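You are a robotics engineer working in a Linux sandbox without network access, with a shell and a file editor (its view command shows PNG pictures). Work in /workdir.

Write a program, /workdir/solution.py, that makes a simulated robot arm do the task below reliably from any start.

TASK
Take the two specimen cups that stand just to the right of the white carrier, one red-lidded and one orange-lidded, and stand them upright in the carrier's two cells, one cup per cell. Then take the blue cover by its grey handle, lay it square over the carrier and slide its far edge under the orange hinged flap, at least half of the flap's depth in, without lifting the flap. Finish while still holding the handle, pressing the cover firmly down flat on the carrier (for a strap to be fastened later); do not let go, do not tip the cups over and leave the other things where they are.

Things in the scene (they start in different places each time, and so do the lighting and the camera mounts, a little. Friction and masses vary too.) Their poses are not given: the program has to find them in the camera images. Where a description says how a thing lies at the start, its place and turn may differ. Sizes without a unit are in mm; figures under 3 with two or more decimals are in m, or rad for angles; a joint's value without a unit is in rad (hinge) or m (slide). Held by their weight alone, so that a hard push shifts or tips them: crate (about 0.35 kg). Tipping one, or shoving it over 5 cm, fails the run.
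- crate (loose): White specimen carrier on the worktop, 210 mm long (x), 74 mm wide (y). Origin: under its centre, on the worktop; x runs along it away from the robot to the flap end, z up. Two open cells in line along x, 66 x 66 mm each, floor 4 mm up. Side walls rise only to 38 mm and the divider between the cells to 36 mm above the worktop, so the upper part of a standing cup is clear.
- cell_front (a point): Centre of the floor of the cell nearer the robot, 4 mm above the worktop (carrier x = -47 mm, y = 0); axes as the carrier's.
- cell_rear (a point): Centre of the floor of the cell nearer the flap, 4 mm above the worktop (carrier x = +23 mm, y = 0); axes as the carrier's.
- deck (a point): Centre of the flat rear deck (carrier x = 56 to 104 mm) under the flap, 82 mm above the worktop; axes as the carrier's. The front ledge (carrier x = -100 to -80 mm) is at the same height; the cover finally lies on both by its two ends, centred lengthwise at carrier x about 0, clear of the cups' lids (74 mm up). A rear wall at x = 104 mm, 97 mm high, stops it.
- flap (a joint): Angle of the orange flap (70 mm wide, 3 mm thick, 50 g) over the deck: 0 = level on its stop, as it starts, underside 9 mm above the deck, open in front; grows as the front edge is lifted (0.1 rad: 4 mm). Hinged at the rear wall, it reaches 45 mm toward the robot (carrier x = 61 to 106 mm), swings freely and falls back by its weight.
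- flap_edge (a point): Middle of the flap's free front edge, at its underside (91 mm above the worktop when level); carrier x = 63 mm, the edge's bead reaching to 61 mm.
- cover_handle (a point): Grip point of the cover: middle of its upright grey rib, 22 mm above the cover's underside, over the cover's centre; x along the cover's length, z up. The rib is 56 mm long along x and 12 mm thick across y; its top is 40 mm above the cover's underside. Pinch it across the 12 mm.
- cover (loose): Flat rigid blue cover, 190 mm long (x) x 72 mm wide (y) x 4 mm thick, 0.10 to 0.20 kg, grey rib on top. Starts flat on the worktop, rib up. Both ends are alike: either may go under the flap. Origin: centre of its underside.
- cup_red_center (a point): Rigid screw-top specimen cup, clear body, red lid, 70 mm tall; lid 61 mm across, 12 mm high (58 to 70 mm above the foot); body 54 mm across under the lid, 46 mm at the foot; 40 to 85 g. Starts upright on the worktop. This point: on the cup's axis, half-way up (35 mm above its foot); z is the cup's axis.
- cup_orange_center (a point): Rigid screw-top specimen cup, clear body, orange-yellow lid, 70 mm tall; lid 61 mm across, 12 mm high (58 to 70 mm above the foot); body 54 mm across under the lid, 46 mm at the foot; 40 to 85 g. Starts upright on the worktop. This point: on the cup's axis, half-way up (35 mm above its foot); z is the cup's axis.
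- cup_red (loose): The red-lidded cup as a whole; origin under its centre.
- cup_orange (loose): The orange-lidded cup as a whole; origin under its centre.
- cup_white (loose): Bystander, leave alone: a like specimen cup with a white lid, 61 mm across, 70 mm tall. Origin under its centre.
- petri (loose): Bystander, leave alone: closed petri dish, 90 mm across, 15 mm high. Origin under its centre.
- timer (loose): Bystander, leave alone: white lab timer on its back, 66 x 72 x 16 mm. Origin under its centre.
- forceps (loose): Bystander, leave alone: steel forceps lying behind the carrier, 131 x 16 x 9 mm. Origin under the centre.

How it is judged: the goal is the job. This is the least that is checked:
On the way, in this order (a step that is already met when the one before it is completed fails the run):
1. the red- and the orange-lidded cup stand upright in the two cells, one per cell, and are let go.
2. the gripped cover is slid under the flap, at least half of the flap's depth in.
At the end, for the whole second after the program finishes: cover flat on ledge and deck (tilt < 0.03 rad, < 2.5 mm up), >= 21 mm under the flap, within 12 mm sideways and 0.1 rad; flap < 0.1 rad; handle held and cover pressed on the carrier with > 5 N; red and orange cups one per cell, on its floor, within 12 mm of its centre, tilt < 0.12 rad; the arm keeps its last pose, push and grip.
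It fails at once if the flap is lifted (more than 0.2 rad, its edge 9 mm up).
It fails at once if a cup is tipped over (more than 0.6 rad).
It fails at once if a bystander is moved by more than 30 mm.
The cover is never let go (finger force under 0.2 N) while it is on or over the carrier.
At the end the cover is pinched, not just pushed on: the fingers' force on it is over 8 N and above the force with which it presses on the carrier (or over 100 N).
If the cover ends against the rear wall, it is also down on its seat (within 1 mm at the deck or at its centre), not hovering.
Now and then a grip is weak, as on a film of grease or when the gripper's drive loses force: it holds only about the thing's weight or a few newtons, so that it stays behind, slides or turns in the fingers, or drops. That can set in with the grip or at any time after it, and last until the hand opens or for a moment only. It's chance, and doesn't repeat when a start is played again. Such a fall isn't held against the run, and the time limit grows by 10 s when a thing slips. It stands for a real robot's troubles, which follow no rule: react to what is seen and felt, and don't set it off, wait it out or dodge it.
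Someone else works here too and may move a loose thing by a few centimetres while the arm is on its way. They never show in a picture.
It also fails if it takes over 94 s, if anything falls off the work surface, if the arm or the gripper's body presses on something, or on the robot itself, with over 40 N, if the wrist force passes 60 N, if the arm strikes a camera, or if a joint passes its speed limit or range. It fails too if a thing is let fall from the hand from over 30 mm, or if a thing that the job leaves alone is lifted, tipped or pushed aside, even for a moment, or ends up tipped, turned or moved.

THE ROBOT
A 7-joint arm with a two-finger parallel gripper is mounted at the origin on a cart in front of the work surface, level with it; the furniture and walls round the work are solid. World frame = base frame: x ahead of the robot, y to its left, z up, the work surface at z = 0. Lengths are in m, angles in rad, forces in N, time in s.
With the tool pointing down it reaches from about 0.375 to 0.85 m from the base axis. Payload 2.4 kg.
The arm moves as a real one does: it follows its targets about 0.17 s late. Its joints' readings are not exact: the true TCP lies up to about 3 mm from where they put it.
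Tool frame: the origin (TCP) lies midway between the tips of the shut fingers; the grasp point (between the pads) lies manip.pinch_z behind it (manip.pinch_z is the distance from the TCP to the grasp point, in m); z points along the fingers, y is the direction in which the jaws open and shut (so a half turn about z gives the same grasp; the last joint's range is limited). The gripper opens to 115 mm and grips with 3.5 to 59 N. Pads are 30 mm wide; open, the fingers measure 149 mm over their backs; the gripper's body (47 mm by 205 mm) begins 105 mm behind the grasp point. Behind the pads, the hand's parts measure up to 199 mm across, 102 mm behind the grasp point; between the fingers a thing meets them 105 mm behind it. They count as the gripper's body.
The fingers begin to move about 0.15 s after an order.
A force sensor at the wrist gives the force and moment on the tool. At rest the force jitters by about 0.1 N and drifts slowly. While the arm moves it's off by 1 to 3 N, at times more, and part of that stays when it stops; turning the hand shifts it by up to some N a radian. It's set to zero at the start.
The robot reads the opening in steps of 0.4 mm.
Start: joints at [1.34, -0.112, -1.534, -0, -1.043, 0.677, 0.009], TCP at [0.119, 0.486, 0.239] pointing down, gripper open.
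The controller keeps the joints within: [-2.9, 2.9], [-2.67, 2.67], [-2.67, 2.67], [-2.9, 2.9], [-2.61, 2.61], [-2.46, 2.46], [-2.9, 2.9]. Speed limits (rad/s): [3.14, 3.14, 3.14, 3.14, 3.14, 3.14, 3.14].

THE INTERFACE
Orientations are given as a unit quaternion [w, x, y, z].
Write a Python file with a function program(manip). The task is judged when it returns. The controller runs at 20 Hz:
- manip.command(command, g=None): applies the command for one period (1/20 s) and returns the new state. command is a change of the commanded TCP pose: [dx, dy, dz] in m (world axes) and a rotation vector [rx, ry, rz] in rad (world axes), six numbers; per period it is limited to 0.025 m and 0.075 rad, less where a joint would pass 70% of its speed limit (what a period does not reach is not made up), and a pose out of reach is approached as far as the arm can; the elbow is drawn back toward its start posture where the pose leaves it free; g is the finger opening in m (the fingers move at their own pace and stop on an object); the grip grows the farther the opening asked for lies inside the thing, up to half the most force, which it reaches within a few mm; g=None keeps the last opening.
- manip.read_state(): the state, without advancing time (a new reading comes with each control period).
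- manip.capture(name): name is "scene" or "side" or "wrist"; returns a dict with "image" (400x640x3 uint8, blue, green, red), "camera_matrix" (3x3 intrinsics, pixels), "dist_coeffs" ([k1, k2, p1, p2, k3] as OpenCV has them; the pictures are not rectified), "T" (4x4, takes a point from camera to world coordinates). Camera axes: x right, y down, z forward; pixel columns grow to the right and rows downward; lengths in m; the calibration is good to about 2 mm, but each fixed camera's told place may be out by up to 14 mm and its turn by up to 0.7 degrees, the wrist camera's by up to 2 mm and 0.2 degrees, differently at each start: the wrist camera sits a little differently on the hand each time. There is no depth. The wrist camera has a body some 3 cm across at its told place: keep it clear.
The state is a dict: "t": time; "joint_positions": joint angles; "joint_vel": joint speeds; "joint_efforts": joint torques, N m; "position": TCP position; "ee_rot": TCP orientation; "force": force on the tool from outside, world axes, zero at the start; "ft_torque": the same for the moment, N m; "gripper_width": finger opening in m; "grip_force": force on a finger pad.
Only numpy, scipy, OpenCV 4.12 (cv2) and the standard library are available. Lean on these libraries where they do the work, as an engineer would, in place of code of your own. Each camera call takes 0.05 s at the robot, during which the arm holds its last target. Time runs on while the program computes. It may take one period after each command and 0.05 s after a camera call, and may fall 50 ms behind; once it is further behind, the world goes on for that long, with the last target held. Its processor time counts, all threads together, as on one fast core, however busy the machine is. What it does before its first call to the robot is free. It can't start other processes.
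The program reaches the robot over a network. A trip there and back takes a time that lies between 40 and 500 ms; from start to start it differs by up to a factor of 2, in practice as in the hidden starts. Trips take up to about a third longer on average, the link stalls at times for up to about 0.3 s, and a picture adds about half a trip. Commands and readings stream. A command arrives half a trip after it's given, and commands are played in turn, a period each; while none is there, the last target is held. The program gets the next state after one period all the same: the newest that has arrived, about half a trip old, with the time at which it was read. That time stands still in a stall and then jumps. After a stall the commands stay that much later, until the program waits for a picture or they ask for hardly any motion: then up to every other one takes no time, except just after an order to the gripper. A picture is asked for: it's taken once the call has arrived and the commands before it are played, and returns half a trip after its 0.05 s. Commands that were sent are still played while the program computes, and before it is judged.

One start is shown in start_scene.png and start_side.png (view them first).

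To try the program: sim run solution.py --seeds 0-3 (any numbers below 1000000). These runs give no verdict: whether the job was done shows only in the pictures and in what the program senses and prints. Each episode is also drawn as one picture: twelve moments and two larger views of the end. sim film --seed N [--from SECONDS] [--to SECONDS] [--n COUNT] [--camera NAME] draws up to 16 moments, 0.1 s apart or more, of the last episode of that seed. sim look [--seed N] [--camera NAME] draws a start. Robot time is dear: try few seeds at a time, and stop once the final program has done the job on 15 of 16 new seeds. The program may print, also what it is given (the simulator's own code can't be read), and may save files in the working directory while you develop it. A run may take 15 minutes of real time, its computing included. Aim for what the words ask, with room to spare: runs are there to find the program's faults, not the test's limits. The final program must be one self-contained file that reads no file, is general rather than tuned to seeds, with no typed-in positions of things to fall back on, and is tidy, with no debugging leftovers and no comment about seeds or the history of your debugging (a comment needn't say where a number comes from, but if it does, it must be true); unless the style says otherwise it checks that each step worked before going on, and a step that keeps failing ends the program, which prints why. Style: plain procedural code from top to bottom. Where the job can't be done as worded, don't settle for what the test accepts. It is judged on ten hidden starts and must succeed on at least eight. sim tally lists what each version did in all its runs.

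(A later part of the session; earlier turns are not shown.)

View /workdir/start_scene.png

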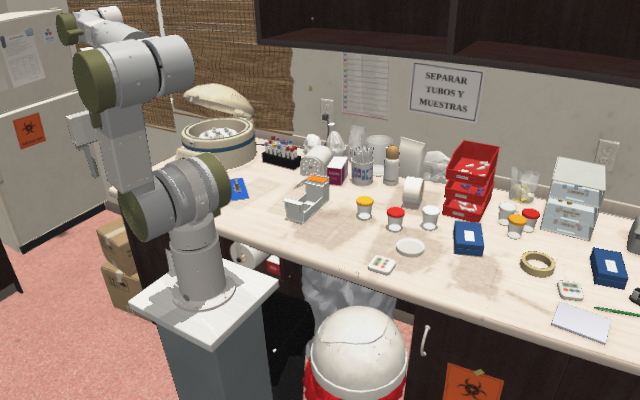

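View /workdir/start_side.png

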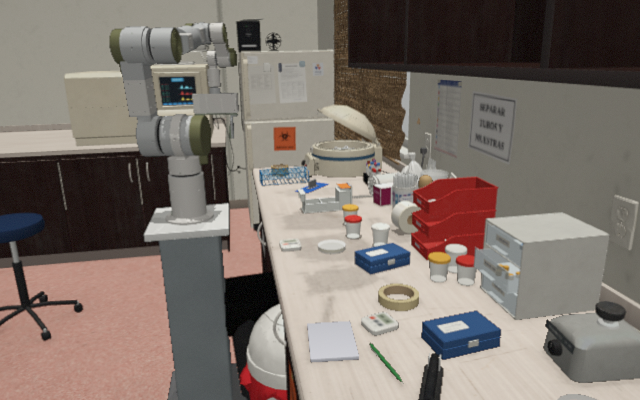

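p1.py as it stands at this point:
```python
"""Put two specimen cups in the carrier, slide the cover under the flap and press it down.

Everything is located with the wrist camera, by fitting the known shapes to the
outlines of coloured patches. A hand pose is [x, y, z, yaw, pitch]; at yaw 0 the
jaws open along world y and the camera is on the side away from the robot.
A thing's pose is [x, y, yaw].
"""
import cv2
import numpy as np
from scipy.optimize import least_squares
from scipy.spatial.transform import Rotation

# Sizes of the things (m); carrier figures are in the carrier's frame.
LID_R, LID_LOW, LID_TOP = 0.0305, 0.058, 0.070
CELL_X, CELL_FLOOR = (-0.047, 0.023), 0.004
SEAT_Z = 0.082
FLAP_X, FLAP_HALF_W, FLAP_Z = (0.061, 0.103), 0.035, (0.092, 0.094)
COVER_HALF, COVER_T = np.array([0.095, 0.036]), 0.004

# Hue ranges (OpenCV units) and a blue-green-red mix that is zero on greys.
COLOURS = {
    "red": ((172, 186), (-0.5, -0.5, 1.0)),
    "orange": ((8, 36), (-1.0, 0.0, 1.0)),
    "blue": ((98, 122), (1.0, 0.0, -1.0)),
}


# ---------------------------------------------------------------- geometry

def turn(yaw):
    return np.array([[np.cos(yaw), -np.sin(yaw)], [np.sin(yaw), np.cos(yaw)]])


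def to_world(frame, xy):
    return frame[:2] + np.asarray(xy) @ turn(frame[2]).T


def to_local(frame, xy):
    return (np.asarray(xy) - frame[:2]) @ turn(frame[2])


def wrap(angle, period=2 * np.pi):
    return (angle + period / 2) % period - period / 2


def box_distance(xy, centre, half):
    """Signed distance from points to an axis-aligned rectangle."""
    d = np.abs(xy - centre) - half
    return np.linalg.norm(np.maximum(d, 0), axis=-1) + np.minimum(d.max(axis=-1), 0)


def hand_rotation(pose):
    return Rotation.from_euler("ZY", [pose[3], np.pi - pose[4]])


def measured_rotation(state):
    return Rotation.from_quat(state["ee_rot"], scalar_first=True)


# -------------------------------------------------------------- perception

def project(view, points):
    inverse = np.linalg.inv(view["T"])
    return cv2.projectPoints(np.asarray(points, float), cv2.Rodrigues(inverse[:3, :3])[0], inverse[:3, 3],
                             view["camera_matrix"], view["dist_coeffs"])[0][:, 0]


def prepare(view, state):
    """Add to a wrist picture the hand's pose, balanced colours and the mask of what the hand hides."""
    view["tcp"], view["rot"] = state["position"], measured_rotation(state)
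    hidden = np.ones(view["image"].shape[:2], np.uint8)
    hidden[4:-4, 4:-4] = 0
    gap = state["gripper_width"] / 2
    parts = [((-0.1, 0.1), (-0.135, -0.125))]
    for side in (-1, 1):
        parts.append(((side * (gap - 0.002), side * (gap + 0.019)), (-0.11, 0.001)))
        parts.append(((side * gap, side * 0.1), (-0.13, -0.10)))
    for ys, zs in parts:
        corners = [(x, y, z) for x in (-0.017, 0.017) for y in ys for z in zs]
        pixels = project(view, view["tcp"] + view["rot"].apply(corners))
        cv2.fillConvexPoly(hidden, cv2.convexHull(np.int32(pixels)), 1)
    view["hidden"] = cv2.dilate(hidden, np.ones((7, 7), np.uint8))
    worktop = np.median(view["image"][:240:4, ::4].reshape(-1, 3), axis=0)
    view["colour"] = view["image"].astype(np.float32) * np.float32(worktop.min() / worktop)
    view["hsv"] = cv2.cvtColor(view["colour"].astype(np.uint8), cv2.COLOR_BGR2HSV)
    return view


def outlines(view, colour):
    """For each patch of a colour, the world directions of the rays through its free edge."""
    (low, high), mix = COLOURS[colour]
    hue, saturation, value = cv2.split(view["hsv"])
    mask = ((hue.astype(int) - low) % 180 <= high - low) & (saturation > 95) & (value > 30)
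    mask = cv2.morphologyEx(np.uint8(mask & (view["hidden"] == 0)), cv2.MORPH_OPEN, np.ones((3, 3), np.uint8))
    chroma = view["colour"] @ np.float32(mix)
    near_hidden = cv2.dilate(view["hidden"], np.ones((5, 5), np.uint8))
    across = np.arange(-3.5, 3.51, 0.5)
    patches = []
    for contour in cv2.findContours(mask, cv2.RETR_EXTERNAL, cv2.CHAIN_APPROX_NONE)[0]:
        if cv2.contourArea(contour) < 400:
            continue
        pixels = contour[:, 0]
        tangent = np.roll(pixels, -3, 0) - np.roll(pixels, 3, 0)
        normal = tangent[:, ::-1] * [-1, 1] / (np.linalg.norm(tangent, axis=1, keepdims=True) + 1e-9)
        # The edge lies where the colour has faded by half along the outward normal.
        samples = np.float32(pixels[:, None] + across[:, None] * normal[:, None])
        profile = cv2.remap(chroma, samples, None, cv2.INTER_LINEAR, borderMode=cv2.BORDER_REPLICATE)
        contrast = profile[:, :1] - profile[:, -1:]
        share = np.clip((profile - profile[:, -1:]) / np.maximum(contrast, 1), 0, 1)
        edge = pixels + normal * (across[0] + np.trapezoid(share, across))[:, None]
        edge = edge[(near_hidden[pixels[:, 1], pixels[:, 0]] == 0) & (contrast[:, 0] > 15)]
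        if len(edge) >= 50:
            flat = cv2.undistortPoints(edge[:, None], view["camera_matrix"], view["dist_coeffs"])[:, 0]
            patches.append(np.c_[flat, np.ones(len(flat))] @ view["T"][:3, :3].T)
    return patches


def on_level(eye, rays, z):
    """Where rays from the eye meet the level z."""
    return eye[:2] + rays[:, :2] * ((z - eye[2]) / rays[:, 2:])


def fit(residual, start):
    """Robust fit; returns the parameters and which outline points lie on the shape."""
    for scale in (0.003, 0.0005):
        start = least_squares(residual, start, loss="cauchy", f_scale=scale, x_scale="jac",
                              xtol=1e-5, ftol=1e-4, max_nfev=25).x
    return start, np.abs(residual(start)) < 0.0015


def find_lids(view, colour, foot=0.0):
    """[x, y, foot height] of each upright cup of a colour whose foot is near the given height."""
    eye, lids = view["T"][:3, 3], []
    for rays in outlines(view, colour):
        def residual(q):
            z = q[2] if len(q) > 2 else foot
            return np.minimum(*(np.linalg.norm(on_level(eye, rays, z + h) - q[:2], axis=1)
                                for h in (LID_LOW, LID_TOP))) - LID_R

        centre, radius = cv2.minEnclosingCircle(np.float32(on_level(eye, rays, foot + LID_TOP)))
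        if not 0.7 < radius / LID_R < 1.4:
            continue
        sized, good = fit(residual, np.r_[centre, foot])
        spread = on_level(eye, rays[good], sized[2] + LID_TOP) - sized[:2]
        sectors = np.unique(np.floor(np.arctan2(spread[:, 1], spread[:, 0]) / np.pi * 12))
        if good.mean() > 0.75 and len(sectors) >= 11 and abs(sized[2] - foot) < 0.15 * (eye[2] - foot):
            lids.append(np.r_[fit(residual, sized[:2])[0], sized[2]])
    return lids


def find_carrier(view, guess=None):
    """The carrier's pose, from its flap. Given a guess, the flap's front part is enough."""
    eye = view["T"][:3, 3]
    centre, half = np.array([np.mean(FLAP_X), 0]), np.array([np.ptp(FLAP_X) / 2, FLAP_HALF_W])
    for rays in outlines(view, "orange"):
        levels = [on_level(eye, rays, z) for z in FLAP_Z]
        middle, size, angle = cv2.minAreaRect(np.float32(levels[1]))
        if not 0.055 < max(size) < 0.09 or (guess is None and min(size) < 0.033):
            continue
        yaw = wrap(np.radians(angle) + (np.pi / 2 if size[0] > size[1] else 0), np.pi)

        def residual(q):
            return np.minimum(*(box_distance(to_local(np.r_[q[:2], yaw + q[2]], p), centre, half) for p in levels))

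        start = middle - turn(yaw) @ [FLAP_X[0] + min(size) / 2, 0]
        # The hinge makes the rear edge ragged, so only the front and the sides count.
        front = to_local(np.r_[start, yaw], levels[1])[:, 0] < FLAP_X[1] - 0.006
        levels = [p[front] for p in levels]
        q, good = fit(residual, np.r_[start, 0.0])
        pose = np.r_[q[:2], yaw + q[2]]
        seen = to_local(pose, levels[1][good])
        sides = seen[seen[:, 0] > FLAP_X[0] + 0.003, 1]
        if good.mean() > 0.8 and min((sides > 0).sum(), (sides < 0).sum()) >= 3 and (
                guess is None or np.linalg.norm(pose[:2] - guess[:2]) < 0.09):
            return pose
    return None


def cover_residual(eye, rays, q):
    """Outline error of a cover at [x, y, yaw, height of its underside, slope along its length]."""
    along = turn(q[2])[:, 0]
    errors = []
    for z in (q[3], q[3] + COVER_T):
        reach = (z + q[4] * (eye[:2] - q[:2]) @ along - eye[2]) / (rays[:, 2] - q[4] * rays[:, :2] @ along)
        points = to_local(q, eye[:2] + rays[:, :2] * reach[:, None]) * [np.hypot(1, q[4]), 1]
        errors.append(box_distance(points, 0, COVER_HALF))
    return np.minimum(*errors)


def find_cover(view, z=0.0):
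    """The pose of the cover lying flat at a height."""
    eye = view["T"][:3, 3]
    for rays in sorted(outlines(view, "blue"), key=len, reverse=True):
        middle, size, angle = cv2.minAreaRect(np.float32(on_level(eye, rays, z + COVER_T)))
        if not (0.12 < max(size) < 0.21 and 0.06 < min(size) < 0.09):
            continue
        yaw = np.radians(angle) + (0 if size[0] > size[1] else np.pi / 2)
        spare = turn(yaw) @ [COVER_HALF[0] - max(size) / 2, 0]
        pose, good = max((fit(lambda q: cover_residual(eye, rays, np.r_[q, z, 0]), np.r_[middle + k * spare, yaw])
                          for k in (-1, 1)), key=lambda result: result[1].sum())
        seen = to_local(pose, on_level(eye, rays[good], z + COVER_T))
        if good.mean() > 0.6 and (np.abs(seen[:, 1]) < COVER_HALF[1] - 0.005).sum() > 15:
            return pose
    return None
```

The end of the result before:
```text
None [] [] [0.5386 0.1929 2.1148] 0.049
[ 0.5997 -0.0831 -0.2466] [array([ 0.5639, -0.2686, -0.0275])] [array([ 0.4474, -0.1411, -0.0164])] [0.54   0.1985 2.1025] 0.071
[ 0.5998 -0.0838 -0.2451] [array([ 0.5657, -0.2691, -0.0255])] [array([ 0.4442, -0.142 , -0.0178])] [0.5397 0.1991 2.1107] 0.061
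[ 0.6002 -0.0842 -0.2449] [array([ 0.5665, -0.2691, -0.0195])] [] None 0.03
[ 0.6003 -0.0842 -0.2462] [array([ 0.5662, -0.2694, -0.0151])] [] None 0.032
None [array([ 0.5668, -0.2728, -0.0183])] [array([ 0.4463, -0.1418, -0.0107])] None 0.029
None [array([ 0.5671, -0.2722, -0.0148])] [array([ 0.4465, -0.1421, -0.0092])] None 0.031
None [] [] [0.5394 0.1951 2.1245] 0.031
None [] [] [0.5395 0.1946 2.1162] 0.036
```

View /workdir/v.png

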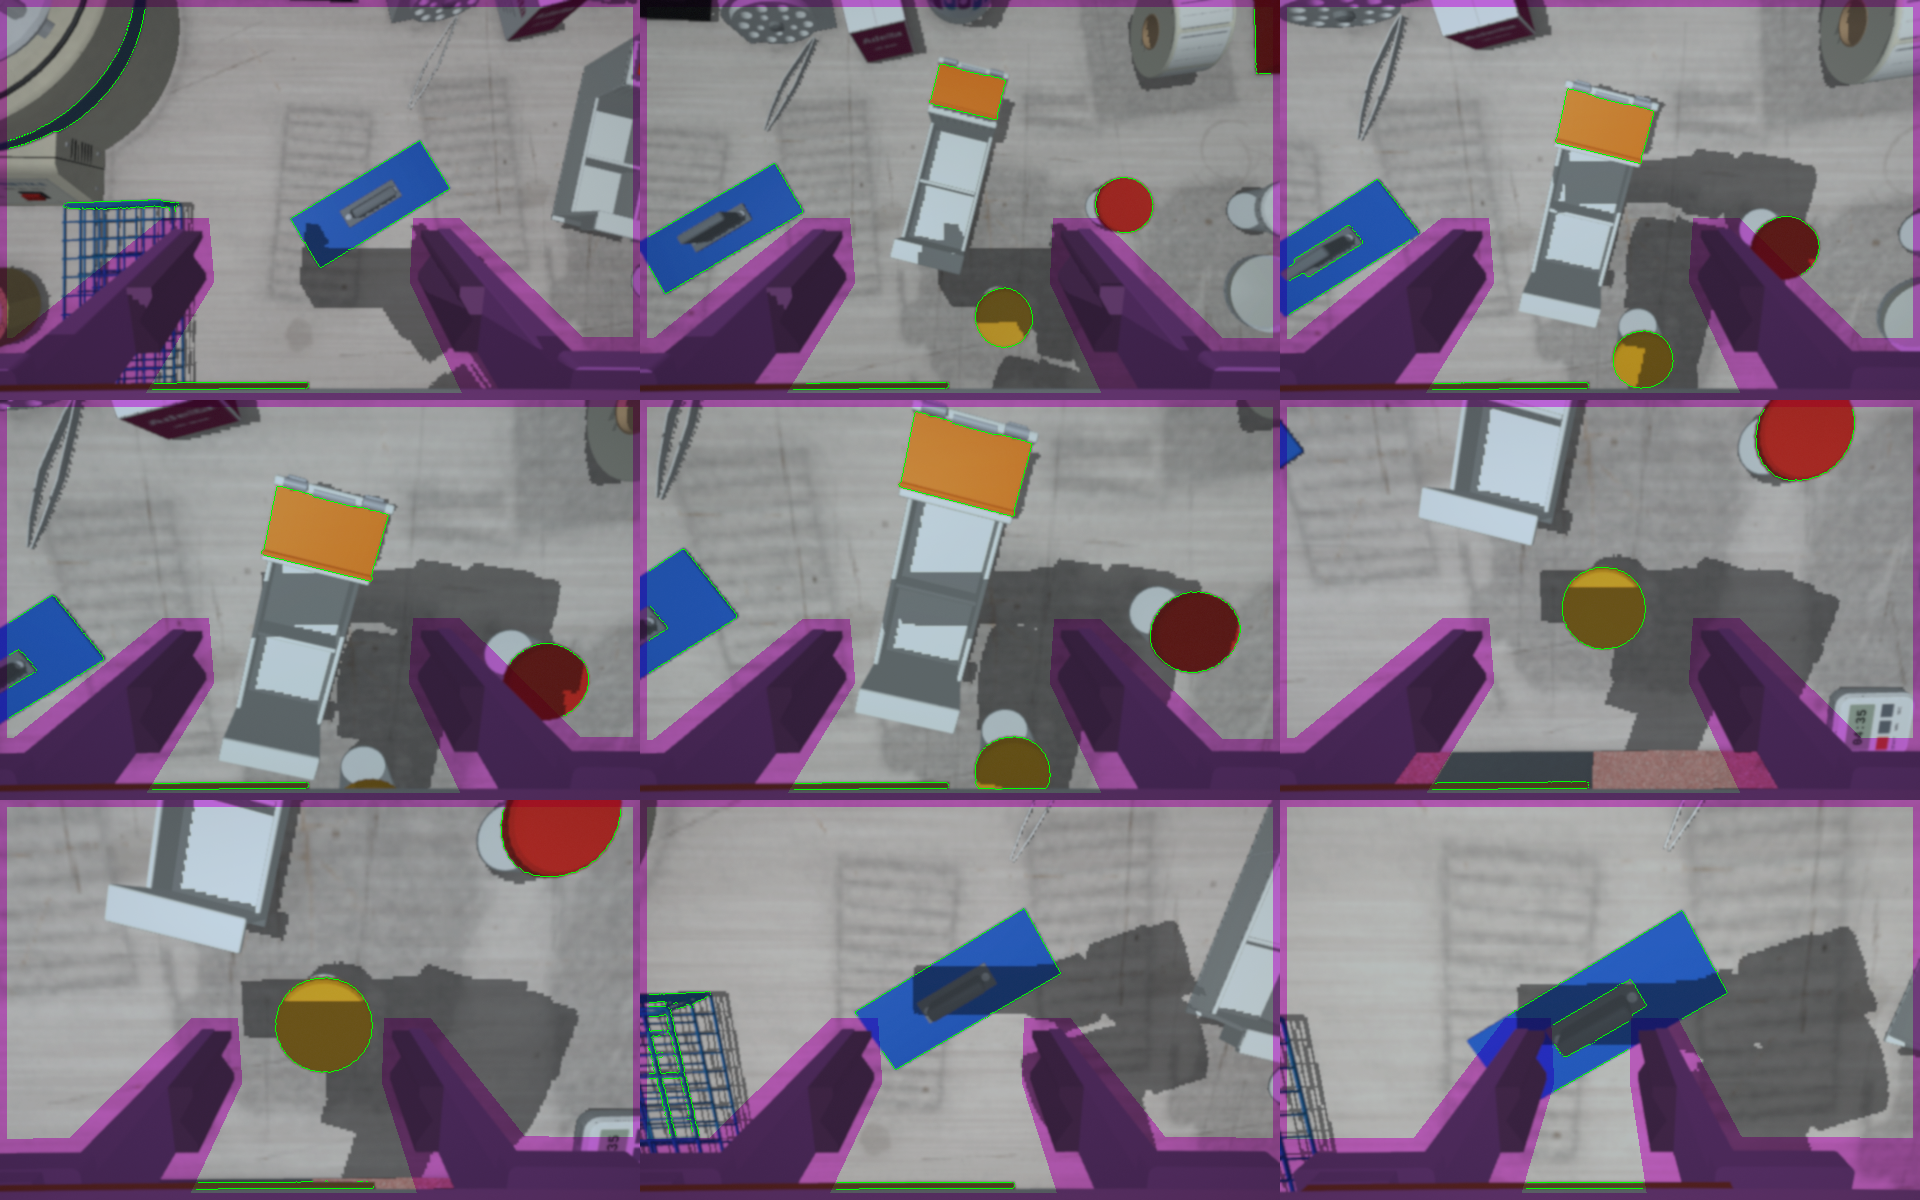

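```bash
cd /workdir; sed -i 's/(-0.135, -0.125))\]/(-0.135, -0.115))]/' p1.py; cat > t.py <<'E'
from p1 import *
import pickle,glob,time
np.set_printoptions(precision=4,suppress=True,linewidth=200)
log,caps=pickle.load(open(sorted(glob.glob('d/q_*'))[-1],'rb'))
V=[prepare(c,c['s']) for c in caps[1:]]
def near(col,xy,z,r):
    return [(v['T'][:3,3],R) for v in V for R in outlines(v,col) if np.linalg.norm(on_level(v['T'][:3,3],R,z).mean(0)-xy)<r]
A=near('red',[.566,-.27],.07,.03);B=near('orange',[.446,-.142],.07,.03)
def res(q):
    return np.concatenate([np.minimum(np.linalg.norm(on_level(e,R,q[4]+.07)-c,axis=1)-q[5],np.linalg.norm(on_level(e,R,q[4]+.058)-c,axis=1)-q[6]) for S,c in((A,q[:2]),(B,q[2:4])) for e,R in S])
q,g=fit(res,np.array([.566,-.27,.446,-.142,0,.03,.03]));print(q,np.median(abs(res(q))))
for S in (A,B):
  for e,R in S:
    f=lambda q:np.minimum(*[np.linalg.norm(on_level(e,R,h)-q[:2],axis=1)-q[2] for h in (.058,.07)])
    q,g=fit(f,np.r_[on_level(e,R,.07).mean(0),.03]);print(e,q,np.median(abs(f(q)))*1e3)
F=near('orange',[.68,-.1],.094,.03)
for e,R in F:
    f=lambda q:np.minimum(*[box_distance(to_local(q,on_level(e,R,z)),0,q[3:5]) for z in FLAP_Z])
    q,g=fit(f,np.array([.68,-.1,-.245,.021,.035]));print('flap',e,q,np.median(abs(f(q)))*1e3)
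f=lambda q:np.concatenate([np.minimum(*[box_distance(to_local(q,on_level(e,R,z+q[5])),0,q[3:5]) for z in FLAP_Z]) for e,R in F])
print(fit(f,np.array([.68,-.1,-.245,.021,.035,0]))[0])
for e,R in near('blue',[.54,.195],0,.07):
    f=lambda q:cover_residual(e,R,q)
    q,g=fit(f,np.array([.54,.195,2.11,0,0]));print('cov',e,q,g.mean(),np.median(abs(f(q)))*1e3)
E
python3 t.py
```

```text
[ 0.566  -0.2709  0.448  -0.1419 -0.0023  0.0301  0.0276] 0.0003656463072307242
[ 0.5501 -0.101   0.4776] [ 0.5651 -0.2702  0.0285] 0.2865606281092278
[ 0.6993 -0.1052  0.402 ] [ 0.5667 -0.2717  0.0281] 0.25261417768625977
[ 0.6997 -0.1046  0.3338] [ 0.5673 -0.2719  0.0281] 0.22526198735879804
[ 0.6598 -0.1044  0.3323] [ 0.5666 -0.2712  0.0287] 0.2980663857505179
[ 0.5226 -0.1434  0.3328] [ 0.5649 -0.2712  0.0284] 0.15787416473741522
[ 0.5225 -0.1434  0.2938] [ 0.565  -0.271   0.0284] 0.13762801723581247
[ 0.5501 -0.101   0.4776] [ 0.447  -0.1408  0.0293] 0.1682447451567381
[ 0.6993 -0.1052  0.402 ] [ 0.4454 -0.1418  0.0294] 0.3160457868966859
[ 0.6598 -0.1044  0.3323] [ 0.4456 -0.1422  0.0301] 0.15262949949803978
[ 0.5226 -0.1434  0.3328] [ 0.4478 -0.142   0.0293] 0.21871107305061407
[ 0.5225 -0.1434  0.2938] [ 0.4481 -0.1422  0.0293] 0.1990035238846298
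flap [ 0.5501 -0.101   0.4776] [ 0.6789 -0.1031 -0.2454  0.0208  0.0345] 0.0619533877471469
flap [ 0.6993 -0.1052  0.402 ] [ 0.6796 -0.1038 -0.2462  0.0212  0.0347] 0.04961898335774373
flap [ 0.6997 -0.1046  0.3338] [ 0.68   -0.1041 -0.2459  0.0212  0.0347] 0.0423372070741581
flap [ 0.6598 -0.1044  0.3323] [ 0.68   -0.1042 -0.246   0.0212  0.0346] 0.033102961481200344
[ 0.6797 -0.104  -0.2463  0.0212  0.0349 -0.0018]
cov [0.5197 0.2488 0.4775] [ 0.5387  0.1935  2.1174 -0.0078 -0.0206] 1.0 0.18776596832691117
cov [ 0.5501 -0.101   0.4776] [ 0.5404  0.2058  2.1266 -0.0132  0.0407] 1.0 0.11872199679126977
cov [ 0.6993 -0.1052  0.402 ] [ 0.5379  0.2024  2.1163 -0.0055  0.0063] 0.6306954436450839 0.07323878241113913
cov [ 0.6997 -0.1046  0.3338] [ 0.5386  0.2019  2.1152 -0.0044  0.0009] 0.7816091954022989 0.060499018963336426
cov [ 0.6598 -0.1044  0.3323] [ 0.5393  0.2023  2.1141 -0.0063 -0.0087] 0.8311688311688312 0.060833197987865406
cov [0.6249 0.1856 0.3631] [ 0.5388  0.1938  2.1134 -0.0065  0.0194] 1.0 0.10012515597562777
cov [0.6252 0.1862 0.2838] [ 0.5933  0.2742  2.3035  0.2411 -0.4452] 1.0 1.1489004192455354e-09
cov [0.6252 0.1862 0.2838] [ 0.5392  0.1933  2.1167 -0.0074 -0.0136] 0.7166666666666667 0.08298737992711025
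```

```bash
cd /workdir; cat >> t.py <<'E'
print()
C=[c for c in near('blue',[.54,.195],0,.07) if len(c[1])>150]
for e,R in C:
    f=lambda q:np.minimum(*[box_distance(to_local(q,on_level(e,R,z)),0,q[3:5]) for z in (0,.004)])
    q,g=fit(f,np.array([.54,.195,2.11,.095,.036]));print('cov',e,q,g.mean(),np.median(abs(f(q)))*1e3)
f=lambda q:np.concatenate([np.minimum(*[box_distance(to_local(q,on_level(e,R,z+q[5])),0,q[3:5]) for z in (0,.004)]) for e,R in C])
print(fit(f,np.array([.54,.195,2.11,.095,.036,0]))[0])
z=lambda a:cv2.resize(a,None,fx=6,fy=6,interpolation=cv2.INTER_CUBIC)
cv2.imwrite('v.png',np.hstack([z(caps[7]['image'][160:290,260:390]),z(caps[7]['image'][0:130,460:640]),z(caps[5]['image'][170:300,480:620])]))
E
python3 t.py | tail -9
```

View /workdir/v.png

```text
cov [0.5197 0.2488 0.4775] [0.5386 0.1941 2.1165 0.0938 0.0352] 1.0 0.06911548063221265
cov [ 0.5501 -0.101   0.4776] [0.5403 0.1981 2.115  0.0944 0.035 ] 1.0 0.06792047912627941
cov [ 0.6993 -0.1052  0.402 ] [0.54   0.195  2.11   0.0906 0.036 ] 0.2541966426858513 2.3575422718302432
cov [ 0.6997 -0.1046  0.3338] [0.54   0.195  2.11   0.0904 0.0339] 0.6015325670498084 1.2015602605143505
cov [ 0.6598 -0.1044  0.3323] [0.5538 0.1763 2.1146 0.069  0.0354] 0.8311688311688312 0.06106551405852395
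cov [0.6249 0.1856 0.3631] [0.5398 0.1945 2.1171 0.0943 0.0353] 1.0 0.059235387897309255
cov [0.6252 0.1862 0.2838] [0.4918 0.224  2.1167 0.0707 0.0091] 0.9205298013245033 0.07894521686568033
cov [0.6252 0.1862 0.2838] [0.4821 0.2909 2.1151 0.2071 0.0352] 0.7166666666666667 0.08542999558026898
[0.5409 0.1951 2.1187 0.0939 0.0346 0.0039]
```

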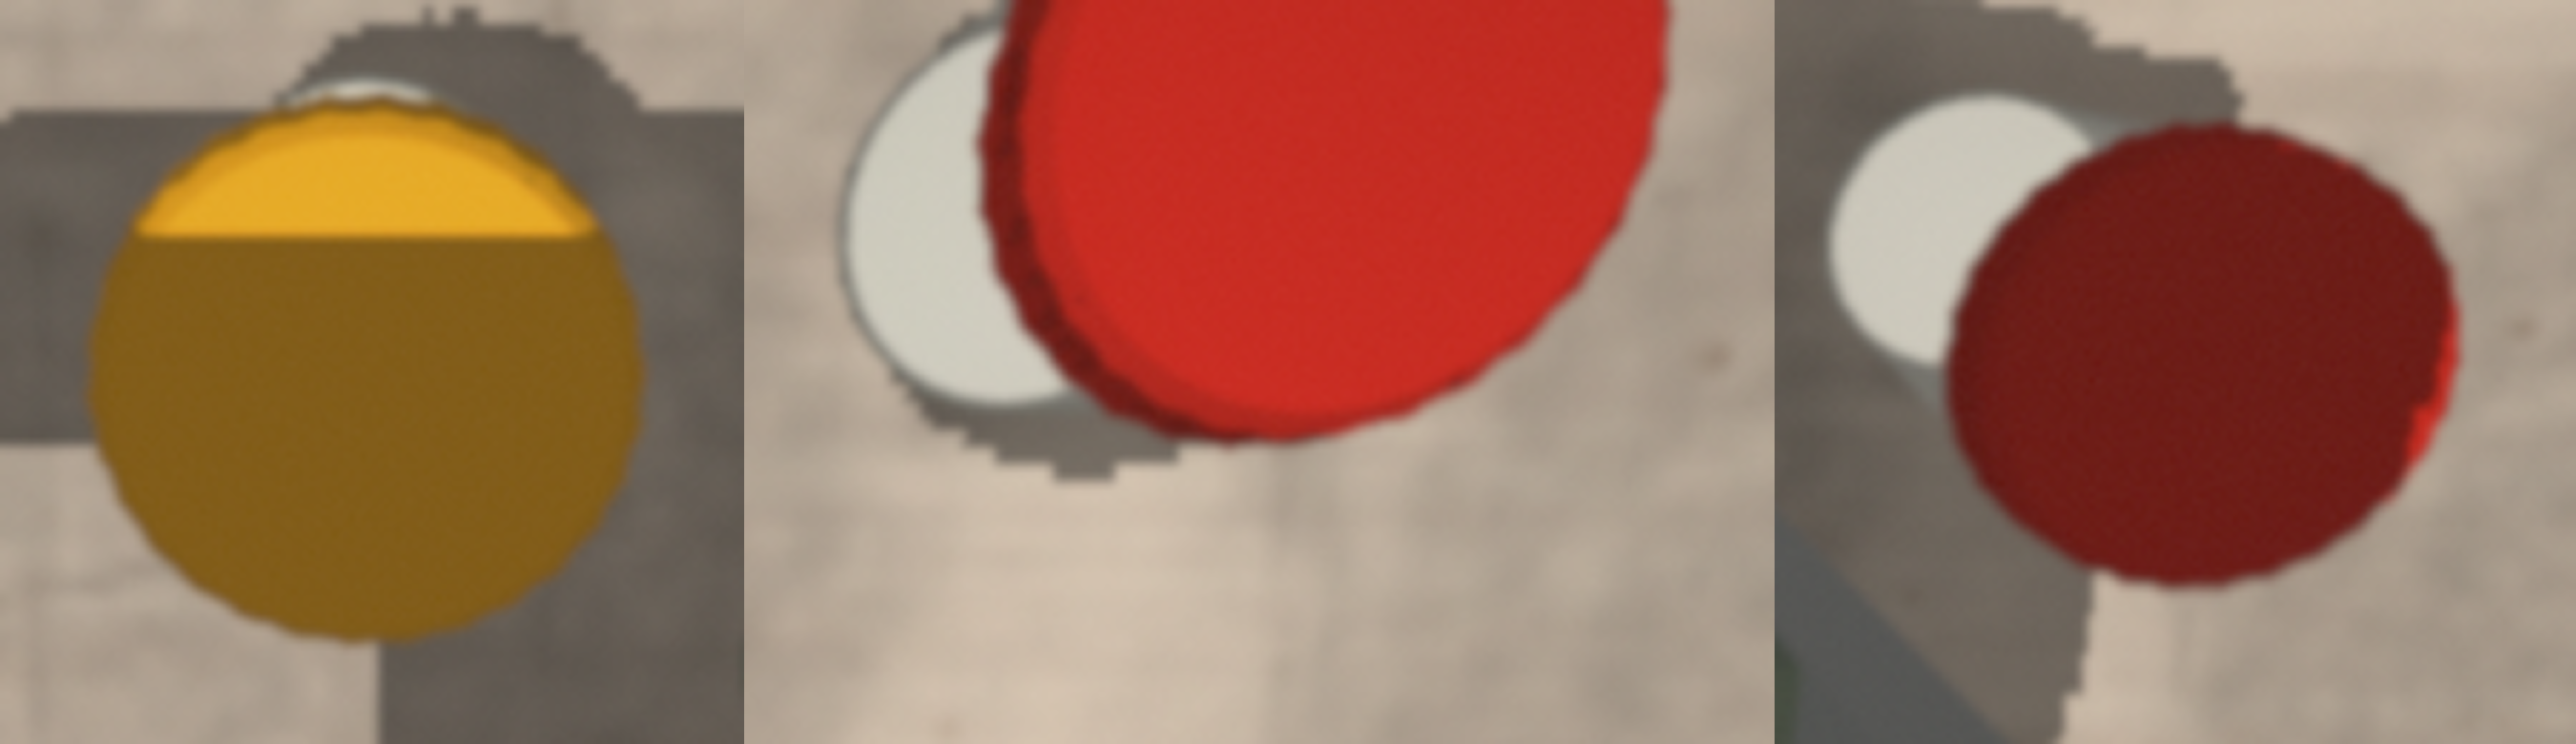

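```bash
cd /workdir; cat >> t.py <<'E'
def res(q):
    return np.concatenate([np.minimum(np.linalg.norm(on_level(e,R,q[4])-c,axis=1),np.linalg.norm(on_level(e,R,q[5])-c,axis=1))-q[6] for S,c in((A,q[:2]),(B,q[2:4])) for e,R in S])
q,g=fit(res,np.array([.566,-.27,.446,-.142,.059,.068,.03]));print(q,np.median(abs(res(q))))
E
python3 t.py | tail -1
```

```text
[ 0.566  -0.2715  0.4473 -0.1419  0.06    0.0674  0.0298] 0.0002478532504113437
```

```bash
cd /workdir; python3 - <<'E'
s=open('p1.py').read()
s=s.replace("LID_R, LID_LOW, LID_TOP = 0.0305, 0.058, 0.070","LID_R, LID_BAND = 0.030, (0.061, 0.068)  # the knurled rim that makes a lid's outline")
s=s.replace("for h in (LID_LOW, LID_TOP)","for h in LID_BAND").replace("LID_TOP","LID_BAND[1]")
s=s.replace('''
# Hue ranges''','''
# Heights of the TCP (m).
TRAVEL_Z = 0.125
CUP_GRIP_Z = 0.047
COVER_GRIP_Z = 0.014
SURVEY = [(0.47, y, 0.34, 0.0, 0.35) for y in (0.20, -0.06, -0.30)]

CUP_OPEN, CUP_SHUT, COVER_OPEN = 0.086, 0.040, 0.050
FIRM_GRIP, PRESS = 18.0, 12.0  # N
PERIOD, FAST, SLOW, TURN_RATE = 0.05, 0.30, 0.08, 1.1

# Hue ranges''')
s=s.replace('''(1.0, 0.0, -1.0)),
}
''','''(1.0, 0.0, -1.0)),
}

arm = {}  # the robot's handle, its commanded pose, its latest state and the network's round trip
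''')
s+='''

def track_cover(view, expected):
    """The cover's five figures (see cover_residual) if it is near the expected ones."""
    eye, patches = view["T"][:3, 3], outlines(view, "blue")
    if not patches:
        return None
    rays = np.vstack(patches)
    rays = rays[np.abs(cover_residual(eye, rays, expected)) < 0.010]
    if len(rays) < 200:
        return None
    q, good = fit(lambda q: cover_residual(eye, rays, q), expected)
    seen = to_local(q, on_level(eye, rays[good], q[3] + COVER_T))
    on_end = np.abs(seen[:, 1]) < COVER_HALF[1] - 0.005
    counts = on_end.sum(), (seen[~on_end, 1] > 0).sum(), (seen[~on_end, 1] < 0).sum()
    return q if good.mean() > 0.85 and min(counts) > 40 else None


def find_round_things(view):
    """Centres of lid-sized circles at lid height, of any colour."""
    xs, ys = np.meshgrid(np.arange(0.28, 0.78, 0.002), view["tcp"][1] + np.arange(-0.3, 0.3, 0.002))
    pixels = project(view, np.c_[xs.ravel(), ys.ravel(), np.full(xs.size, LID_BAND[1])])
    plan = cv2.remap(view["image"][..., 0], np.float32(pixels.reshape(*xs.shape, 2)), None, cv2.INTER_LINEAR)
    circles = cv2.HoughCircles(plan, cv2.HOUGH_GRADIENT, 1, 25, param1=40, param2=16, minRadius=14, maxRadius=16)
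    return [] if circles is None else [np.array([xs[0, 0], ys[0, 0]]) + 0.002 * c[:2] for c in circles[0]]
'''
open('p1.py','w').write(s)
E
cat > p2.py <<'E'


# ------------------------------------------------------------------ motion

def step(pose=None, grip=None):
    """One control period, towards a hand pose or holding the last one."""
    goal = arm["goal"]
    pose = goal if pose is None else np.array(pose, float)
    spin = (hand_rotation(pose) * hand_rotation(goal).inv()).as_rotvec()
    arm["state"] = arm["manip"].command(np.r_[pose[:3] - goal[:3], spin], grip)
    arm["goal"] = pose
    return arm["state"]


def goal_with(xy=None, z=None, yaw=None):
    """The commanded pose with some parts changed and the hand pointing down."""
    goal = arm["goal"]
    return np.r_[goal[:2] if xy is None else xy[:2], goal[2] if z is None else z,
                 goal[3] if yaw is None else yaw, 0.0]


def move(*waypoints, speed=FAST, grip=None, stop=None):
    """Follow the waypoints with rounded corners; False if stop(state) cut the move short."""
    path = np.array([arm["goal"], *waypoints], float)
    legs = np.diff(path, axis=0)
    times = np.maximum(np.linalg.norm(legs[:, :3], axis=1) / speed, np.linalg.norm(legs[:, 3:], axis=1) / TURN_RATE)
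    times = np.r_[0, np.cumsum(times + 1e-6)]
    blend = 7 if speed > SLOW else 4
    ticks = np.arange(2 - blend, np.ceil(times[-1] / PERIOD) + blend) * PERIOD
    track = [np.convolve(np.interp(ticks, times, axis), np.ones(blend) / blend, "valid") for axis in path.T]
    for pose in np.transpose(track):
        state = step(pose, grip)
        if stop and stop(state):
            return False
    return True


def settle(stop=None):
    """Wait until the readings show the arm at rest; False if stop(state) came first."""
    due = arm["state"]["t"] + arm["trip"] + 0.3
    while True:
        state = step()
        if stop and stop(state):
            return False
        if state["t"] > due + 0.8 or (state["t"] > due and np.abs(state["joint_vel"]).max() < 0.02):
            return True


def trim():
    """At rest and in free air, take out the difference between the commanded and the measured pose."""
    state = arm["state"]
    error = np.r_[arm["goal"][:3] - state["position"],
                  (hand_rotation(arm["goal"]) * measured_rotation(state).inv()).as_rotvec()]
    for _ in range(3):
        arm["state"] = arm["manip"].command(error / 3)


def look():
    settle()
    view = arm["manip"].capture("wrist")
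    arm["state"] = arm["manip"].read_state()
    return prepare(view, arm["state"])


def mean_force(periods=3):
    return np.mean([step()["force"] for _ in range(periods)], axis=0)


def lower(z, speed, limit):
    """Go down from rest; on meeting more than limit newtons, stop where the hand is and return False."""
    free = arm["state"]["force"][2]

    def blocked(state):
        return state["force"][2] - free > limit

    if move(goal_with(z=z), speed=speed, stop=blocked) and settle(blocked):
        return True
    move(goal_with(z=arm["state"]["position"][2] + 0.001), speed=SLOW)
    return False


def set_fingers(opening):
    """Order an opening and wait until the fingers have stopped."""
    due = step(grip=opening)["t"] + arm["trip"] + 0.3
    last = arm["state"]
    while True:
        state = step()
        if state["t"] > last["t"] + 0.09:
            if state["t"] > due + 1.5 or (state["t"] > due and abs(state["gripper_width"] - last["gripper_width"]) < 5e-4):
                return
            last = state


def travel(xy, yaw, grip=None, z=TRAVEL_Z):
    """Rise clear of everything, then go over a place."""
    move(goal_with(z=max(z, min(arm["goal"][2], 0.2))) if arm["goal"][2] < z else arm["goal"],
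         goal_with(xy, z, yaw), grip=grip)


# --------------------------------------------------------------- the scene

def nearest(points, xy):
    return min(points, key=lambda p: np.linalg.norm(p[:2] - xy[:2]), default=None)


def survey(scene, poses):
    """Look over the worktop from above and note where things are."""
    cups = {"red": [], "orange": []}
    scene["round"] = []
    for pose in poses:
        if arm["goal"][2] < TRAVEL_Z:
            move(goal_with(z=TRAVEL_Z))
        move(pose, speed=0.4, grip=CUP_OPEN)
        view = look()
        trim()
        for name, found in (("carrier", find_carrier(view)), ("cover", find_cover(view))):
            if found is not None:
                scene[name] = found
        for colour in cups:
            cups[colour] += [lid[:2] for lid in find_lids(view, colour)]
        scene["round"] += find_round_things(view)
    if "carrier" not in scene:
        raise RuntimeError("the carrier is not in sight")
    for colour, found in cups.items():
        if found:
            scene[colour] = nearest(found, scene["carrier"])
    scene["round"] = [p for p in scene["round"]
                      if all(np.linalg.norm(p - scene[c]) > 0.04 for c in cups if c in scene)]


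def update_carrier(scene, view):
    """Refresh the carrier's pose from a close view; returns how far it has shifted."""
    pose = find_carrier(view, scene["carrier"])
    if pose is None:
        return None
    shift = np.linalg.norm(pose[:2] - scene["carrier"][:2])
    scene["carrier"] = pose
    return shift


def cell_of(scene, xy):
    """The cell that a cup at this place stands in, if any."""
    for cell, x in enumerate(CELL_X):
        if np.linalg.norm(to_local(scene["carrier"], xy[:2]) - [x, 0]) < 0.012:
            return cell
    return None


def room_from_cups(scene, colour, points):
    cups = scene["round"] + [scene[c] for c in ("red", "orange") if c != colour and c in scene]
    return min((np.linalg.norm(points - cup, axis=1).min() - LID_R for cup in cups), default=1.0)


def room_from_carrier(scene, points):
    """Distance to the carrier's tall ends."""
    local = to_local(scene["carrier"], points)
    return min(box_distance(local, [-0.092, 0], [0.012, 0.037]).min(),
               box_distance(local, [0.083, 0], [0.027, 0.037]).min())


# ---------------------------------------------------------------- the cups

def cup_grasp_yaw(scene, colour):
    """The yaw nearest the carrier's at which the open fingers have room."""
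    reach = CUP_OPEN / 2 + 0.017
    fingers = [(x, side * reach) for x in (-0.015, 0, 0.015) for side in (-1, 1)]

    def merit(offset):
        points = to_world(np.r_[scene[colour], scene["carrier"][2] + offset], fingers)
        return min(room_from_cups(scene, colour, points), room_from_carrier(scene, points), 0.018) - 0.003 * abs(offset)

    return scene["carrier"][2] + max(np.linspace(-1.5, 1.5, 21), key=merit)


def gate(scene, cell):
    """Where a carried cup waits beside the carrier, with the flap in sight."""
    return to_world(scene["carrier"], [max(CELL_X[cell], -0.015), -0.085])


def carry_height(scene, colour, start, end):
    """The lowest height of a cup's foot that clears everything on a straight way."""
    points = np.linspace(start[:2], end[:2], 40)
    if room_from_carrier(scene, points) < LID_R + 0.008:
        return 0.115
    return 0.085 if room_from_cups(scene, colour, points) < LID_R + 0.010 else 0.050


def cup_loose(state):
    return state["gripper_width"] < CUP_SHUT + 0.006 or state["grip_force"] < FIRM_GRIP


def grasp_cup(scene, colour):
    """Close in on a cup, following it if it is moved, and grip its lid."""
    z = TRAVEL_Z
    travel(scene[colour], cup_grasp_yaw(scene, colour), CUP_OPEN)
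    for _ in range(6):
        view = look()
        lid = nearest(find_lids(view, colour), scene[colour])
        if lid is None:
            del scene[colour]
            return "the cup is not where it was"
        shift = np.linalg.norm(lid[:2] - view["tcp"][:2])
        scene[colour] = lid[:2]
        if z < TRAVEL_Z and shift < 0.005:
            break
        if shift > 0.015:
            z = TRAVEL_Z
            travel(lid, cup_grasp_yaw(scene, colour))
        else:
            z = 0.084
            move(goal_with(lid, z), speed=0.15)
    else:
        return "the cup does not stay put"
    trim()
    move(goal_with(lid), speed=SLOW)
    if not lower(CUP_GRIP_Z, SLOW, 7.0):
        return "the fingers met something on the way down"
    set_fingers(CUP_SHUT)
    return "the grip is not firm" if cup_loose(arm["state"]) else None


def place_cup(scene, colour, cell):
    """Carry the gripped cup in over the carrier's low side wall and stand it in a cell."""
    foot = carry_height(scene, colour, arm["goal"], gate(scene, cell))
    z = CUP_GRIP_Z + foot
    if not (move(goal_with(z=z), speed=0.15, stop=cup_loose)
            and move(goal_with(gate(scene, cell), z, scene["carrier"][2]), speed=0.2, stop=cup_loose)):
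        return "the cup slipped"
    # Aim a little off the cell's tall end wall, which the lid passes closely.
    spot = [CELL_X[cell] + (0.002, -0.002)[cell], 0]
    for attempt in range(6):
        view = look()
        lid = nearest(find_lids(view, colour, view["tcp"][2] - CUP_GRIP_Z), view["tcp"])
        if lid is None or cup_loose(arm["state"]) or np.linalg.norm(lid[:2] - view["tcp"][:2]) > 0.012:
            return "the cup slipped"
        if update_carrier(scene, view) is None and attempt == 0:
            return "the carrier is not where it was"
        error = to_world(scene["carrier"], spot) - lid[:2]
        target = goal_with(view["tcp"][:2] + error, z, scene["carrier"][2])
        print("cup", attempt, error, lid - view["tcp"], scene["carrier"])
        if np.linalg.norm(error) < 0.004:
            break
        if not move(target, speed=0.15, stop=cup_loose):
            return "the cup slipped"
    else:
        return "the cup cannot be lined up with the cell"
    trim()
    move(target, speed=SLOW)
    floor = CUP_GRIP_Z + CELL_FLOOR
    if lower(floor + 0.006, SLOW, 6.0):
        lower(floor - 0.002, 0.015, 2.5)
    if arm["goal"][2] > floor + 0.012:
        return "the cup stopped above the cell's floor"
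    set_fingers(CUP_OPEN)
    scene[colour] = to_world(scene["carrier"], spot)
    return None


def check_cells(scene):
    """Look into the carrier from above and note the cups that stand in it."""
    move(goal_with(z=TRAVEL_Z), speed=0.2)
    move(goal_with(to_world(scene["carrier"], [0, 0]), yaw=scene["carrier"][2]))
    view = look()
    update_carrier(scene, view)
    for colour in ("red", "orange"):
        if colour in scene and cell_of(scene, scene[colour]) is not None:
            lid = nearest(find_lids(view, colour, CELL_FLOOR), scene[colour])
            print("cell", colour, lid is not None and (to_local(scene["carrier"], lid[:2]), lid[2]))
            if lid is None:
                del scene[colour]
            else:
                scene[colour] = lid[:2]


def load_cups(scene):
    for _ in range(7):
        if not ("red" in scene and "orange" in scene):
            survey(scene, SURVEY[1:])
        cells = {colour: cell_of(scene, scene[colour]) for colour in ("red", "orange") if colour in scene}
        if len(cells) < 2:
            raise RuntimeError("the red and the orange cup are not both to be seen standing")
        waiting = [colour for colour in cells if cells[colour] is None]
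        if not waiting:
            return
        cell = 1 if 0 in cells.values() else 0
        way_in = gate(scene, cell)
        colour = min(waiting, key=lambda c: (carry_height(scene, c, scene[c], way_in), np.linalg.norm(scene[c] - way_in)))
        trouble = grasp_cup(scene, colour) or place_cup(scene, colour, cell)
        if trouble:
            print(f"{colour} cup: {trouble}")
            raise RuntimeError(trouble)
        else:
            check_cells(scene)
    raise RuntimeError("the cups could not be stood in the cells")


# --------------------------------------------------------------- the cover

def cover_loose(state):
    return state["gripper_width"] < 0.005 or state["grip_force"] < FIRM_GRIP


def cover_under_hand(view):
    """The five figures of a cover held as planned."""
    return np.r_[view["tcp"][:2], arm["goal"][3], view["tcp"][2] - COVER_GRIP_Z, 0.0]


def grasp_cover(scene):
    def facing(pose):
        return np.r_[pose[:2], scene["carrier"][2] + wrap(pose[2] - scene["carrier"][2], np.pi)]

    pose = facing(scene["cover"])
    for _ in range(4):
        travel(pose, pose[2], COVER_OPEN, 0.14)
        found = find_cover(look())
        if found is None:
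            return "the cover is not where it was"
        pose = np.r_[found[:2], pose[2] + wrap(found[2] - pose[2], np.pi)]
        move(goal_with(pose, TRAVEL_Z, pose[2]), goal_with(pose, 0.055, pose[2]), speed=0.2)
        found = track_cover(look(), np.r_[pose, 0, 0])
        print("cover", pose, found)
        if found is not None:
            break
    else:
        return "the cover does not stay put"
    trim()
    move(goal_with(pose, yaw=pose[2]), speed=SLOW)
    if not lower(COVER_GRIP_Z, SLOW, 7.0):
        return "the fingers met something on the way down"
    set_fingers(0.0)
    view = look()
    print("grip", track_cover(view, cover_under_hand(view)) - cover_under_hand(view), arm["state"])
    return "the grip is not firm" if cover_loose(arm["state"]) else None


def fit_cover(scene):
    z = COVER_GRIP_Z + 0.115
    move(goal_with(z=z), speed=0.2)
    move(goal_with(to_world(scene["carrier"], [-0.02, 0.09]), z, scene["carrier"][2]), speed=0.25)
    for x, z in ((-0.040, z), (-0.040, COVER_GRIP_Z + SEAT_Z + 0.006), (-0.038, COVER_GRIP_Z + SEAT_Z + 0.006)):
        view = look()
        q = track_cover(view, cover_under_hand(view))
        print("held", update_carrier(scene, view), scene["carrier"], q - cover_under_hand(view), to_local(scene["carrier"], q[:2]))
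        trim()
        move(goal_with(view["tcp"][:2] + to_world(scene["carrier"], [x, 0]) - q[:2], z,
                       arm["goal"][3] + scene["carrier"][2] - q[2]), speed=0.15)
    settle()
    print("touch", lower(COVER_GRIP_Z + SEAT_Z - 0.004, 0.008, 2.0), arm["goal"], arm["state"]["t"])
    move(goal_with(z=arm["goal"][2] + 0.0015), speed=SLOW)
    settle()
    move(goal_with(arm["goal"][:2] + turn(scene["carrier"][2]) @ [0.038, 0]), speed=0.04)
    view = look()
    q = track_cover(view, cover_under_hand(view))
    print("in", update_carrier(scene, view), scene["carrier"], q - cover_under_hand(view), to_local(scene["carrier"], q[:2]))
    free = mean_force()[2]
    for _ in range(14):
        move(goal_with(z=arm["goal"][2] - 0.001), speed=SLOW)
        settle()
        force = mean_force()[2] - free
        print(arm["goal"][2], arm["state"]["position"][2], force)
        if force > PRESS:
            break
    for _ in range(40):
        step()
    view = look()
    q = track_cover(view, cover_under_hand(view))
    print("end", update_carrier(scene, view), scene["carrier"], q - cover_under_hand(view), to_local(scene["carrier"], q[:2]), mean_force()[2] - free)


def program(manip):
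    before = manip.read_state()["t"]
    manip.capture("wrist")
    state = manip.read_state()
    ahead = measured_rotation(state).apply([-1, 0, 0])
    arm.update(manip=manip, state=state, trip=max(state["t"] - before - 0.05, 0.05),
               goal=np.r_[state["position"], np.arctan2(ahead[1], ahead[0]), 0.0])
    scene = {}
    try:
        survey(scene, SURVEY)
        print(scene)
        load_cups(scene)
        print(grasp_cover(scene))
        fit_cover(scene)
    except RuntimeError as reason:
        print(f"Stopped: {reason}")
E
cat > rec.py <<'E'


_program = program
def program(manip):
    import pickle, time, types, traceback
    np.set_printoptions(precision=4, suppress=True, linewidth=200)
    log, caps = [], []
    def command(c, g=None):
        s = manip.command(c, g); log.append((arm['goal'].copy(), g, s)); return s
    def capture(n):
        c = manip.capture(n); caps.append(dict(c, s=manip.read_state(), name=n)); return c
    try:
        _program(types.SimpleNamespace(command=command, capture=capture, read_state=manip.read_state, pinch_z=manip.pinch_z))
    except Exception:
        print(traceback.format_exc())
    name = 'd/r_%d.pkl' % (int(time.time() * 1000) % 10**9)
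    print(name, 'trip', arm['trip'])
    pickle.dump((log, caps), open(name, 'wb'))
E
cat p1.py p2.py rec.py > dev.py; sim run dev.py --seeds 0
```

```text
seed 0: ran (49.76 s, 0.1 s of it while the program computed)
  peaks (forces smoothed over 0.04 s; joint_speed as a share of its limit): {'wrist_N': 10.6, 'joint_speed': 0.44}
  printed:
    {'round': [array([ 0.563 , -0.4426])], 'carrier': array([ 0.6018, -0.0808, -0.2492]), 'cover': array([0.539 , 0.1966, 2.1145]), 'red': array([ 0.5671, -0.2698]), 'orange': array([ 0.4455, -0.1409])}
    cup 0 [-0.0087  0.0874] [ 0.0004 -0.0002 -0.0461] [ 0.6009 -0.0843 -0.2456]
    cup 1 [0.0001 0.0007] [ 0.0004 -0.0002 -0.0465] [ 0.6005 -0.0845 -0.2463]
    cell red (array([-0.0455,  0.001 ]), np.float64(0.0027181700142944404))
    cup 0 [0.0196 0.083 ] [ 0.0004 -0.0002 -0.0464] [ 0.6009 -0.0842 -0.2436]
    cup 1 [-0.      0.0009] [ 0.0005 -0.0006 -0.0466] [ 0.6005 -0.0842 -0.2456]
    cell red (array([-0.0456,  0.001 ]), np.float64(0.002660653876794688))
    cell orange (array([0.0209, 0.0014]), np.float64(0.0013225121777900666))
    cover [ 0.54    0.1954 -1.0229] [ 0.541   0.1952 -1.0244 -0.0031 -0.0172]
    grip [ 0.0003 -0.0007 -0.0014 -0.002  -0.0079] {'t': 38.35, 'joint_positions': array([ 0.354 ,  0.2416, -1.628 ,  0.0002, -0.8109,  0.4623,  1.3776]), 'joint_vel': array([ 0.0002,  0.0006, -0.0005, -0.    ,  0.0003, -0.    ,  0.001 ]), 'joint_efforts': array([ -8.417 , -35.0304,  28.8893,   0.8359,   3.2552,  -1.2882,  -0.2428]), 'position': array([0.5397, 0.1949, 0.013 ]), 'ee_rot': array([-0.0005,  0.4897,  0.8719, -0.0004]), 'force': array([ 0.5025, -1.8768,  0.4877]), 'ft_torque': array([-0.1958,  0.0138,  0.0182]), 'grip_force': 29.48361039161682, 'gripper_width': 0.012045}
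    None
    held 0.0004585298860788883 [ 0.5999 -0.084  -0.248 ] [ 0.0003 -0.0001  0.0007 -0.0028  0.0064] [-0.0204  0.0901]
    held 0.000395880898874238 [ 0.6003 -0.0842 -0.2473] [ 0.0005 -0.0002  0.0017 -0.0025  0.0012] [-0.0395 -0.0004]
    held 0.00024002601925007162 [ 0.6004 -0.0844 -0.2468] [ 0.0005 -0.0002  0.0005 -0.0016 -0.0073] [-0.04   -0.0002]
    touch False [ 0.5631 -0.0749  0.096  -0.2473  0.    ] 46.125
    Traceback (most recent call last):
      File "/workdir/dev.py", line 639, in program
        _program(types.SimpleNamespace(command=command, capture=capture, read_state=manip.read_state, pinch_z=manip.pinch_z))
        ~~~~~~~~^^^^^^^^^^^^^^^^^^^^^^^^^^^^^^^^^^^^^^^^^^^^^^^^^^^^^^^^^^^^^^^^^^^^^^^^^^^^^^^^^^^^^^^^^^^^^^^^^^^^^^^^^^^^^
      File "/workdir/dev.py", line 624, in program
        fit_cover(scene)
        ~~~~~~~~~^^^^^^^
      File "/workdir/dev.py", line 595, in fit_cover
        print("in", update_carrier(scene, view), scene["carrier"], q - cover_under_hand(view), to_local(scene["carrier"], q[:2]))
                                                                   ~~^~~~~~~~~~~~~~~~~~~~~~~~
    TypeError: unsupported operand type(s) for -: 'NoneType' and 'float'
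    
    d/r_214122998.pkl trip 0.05
seed 0 drawn, picture: /workdir/pics/film_3_0.png
1 run
```

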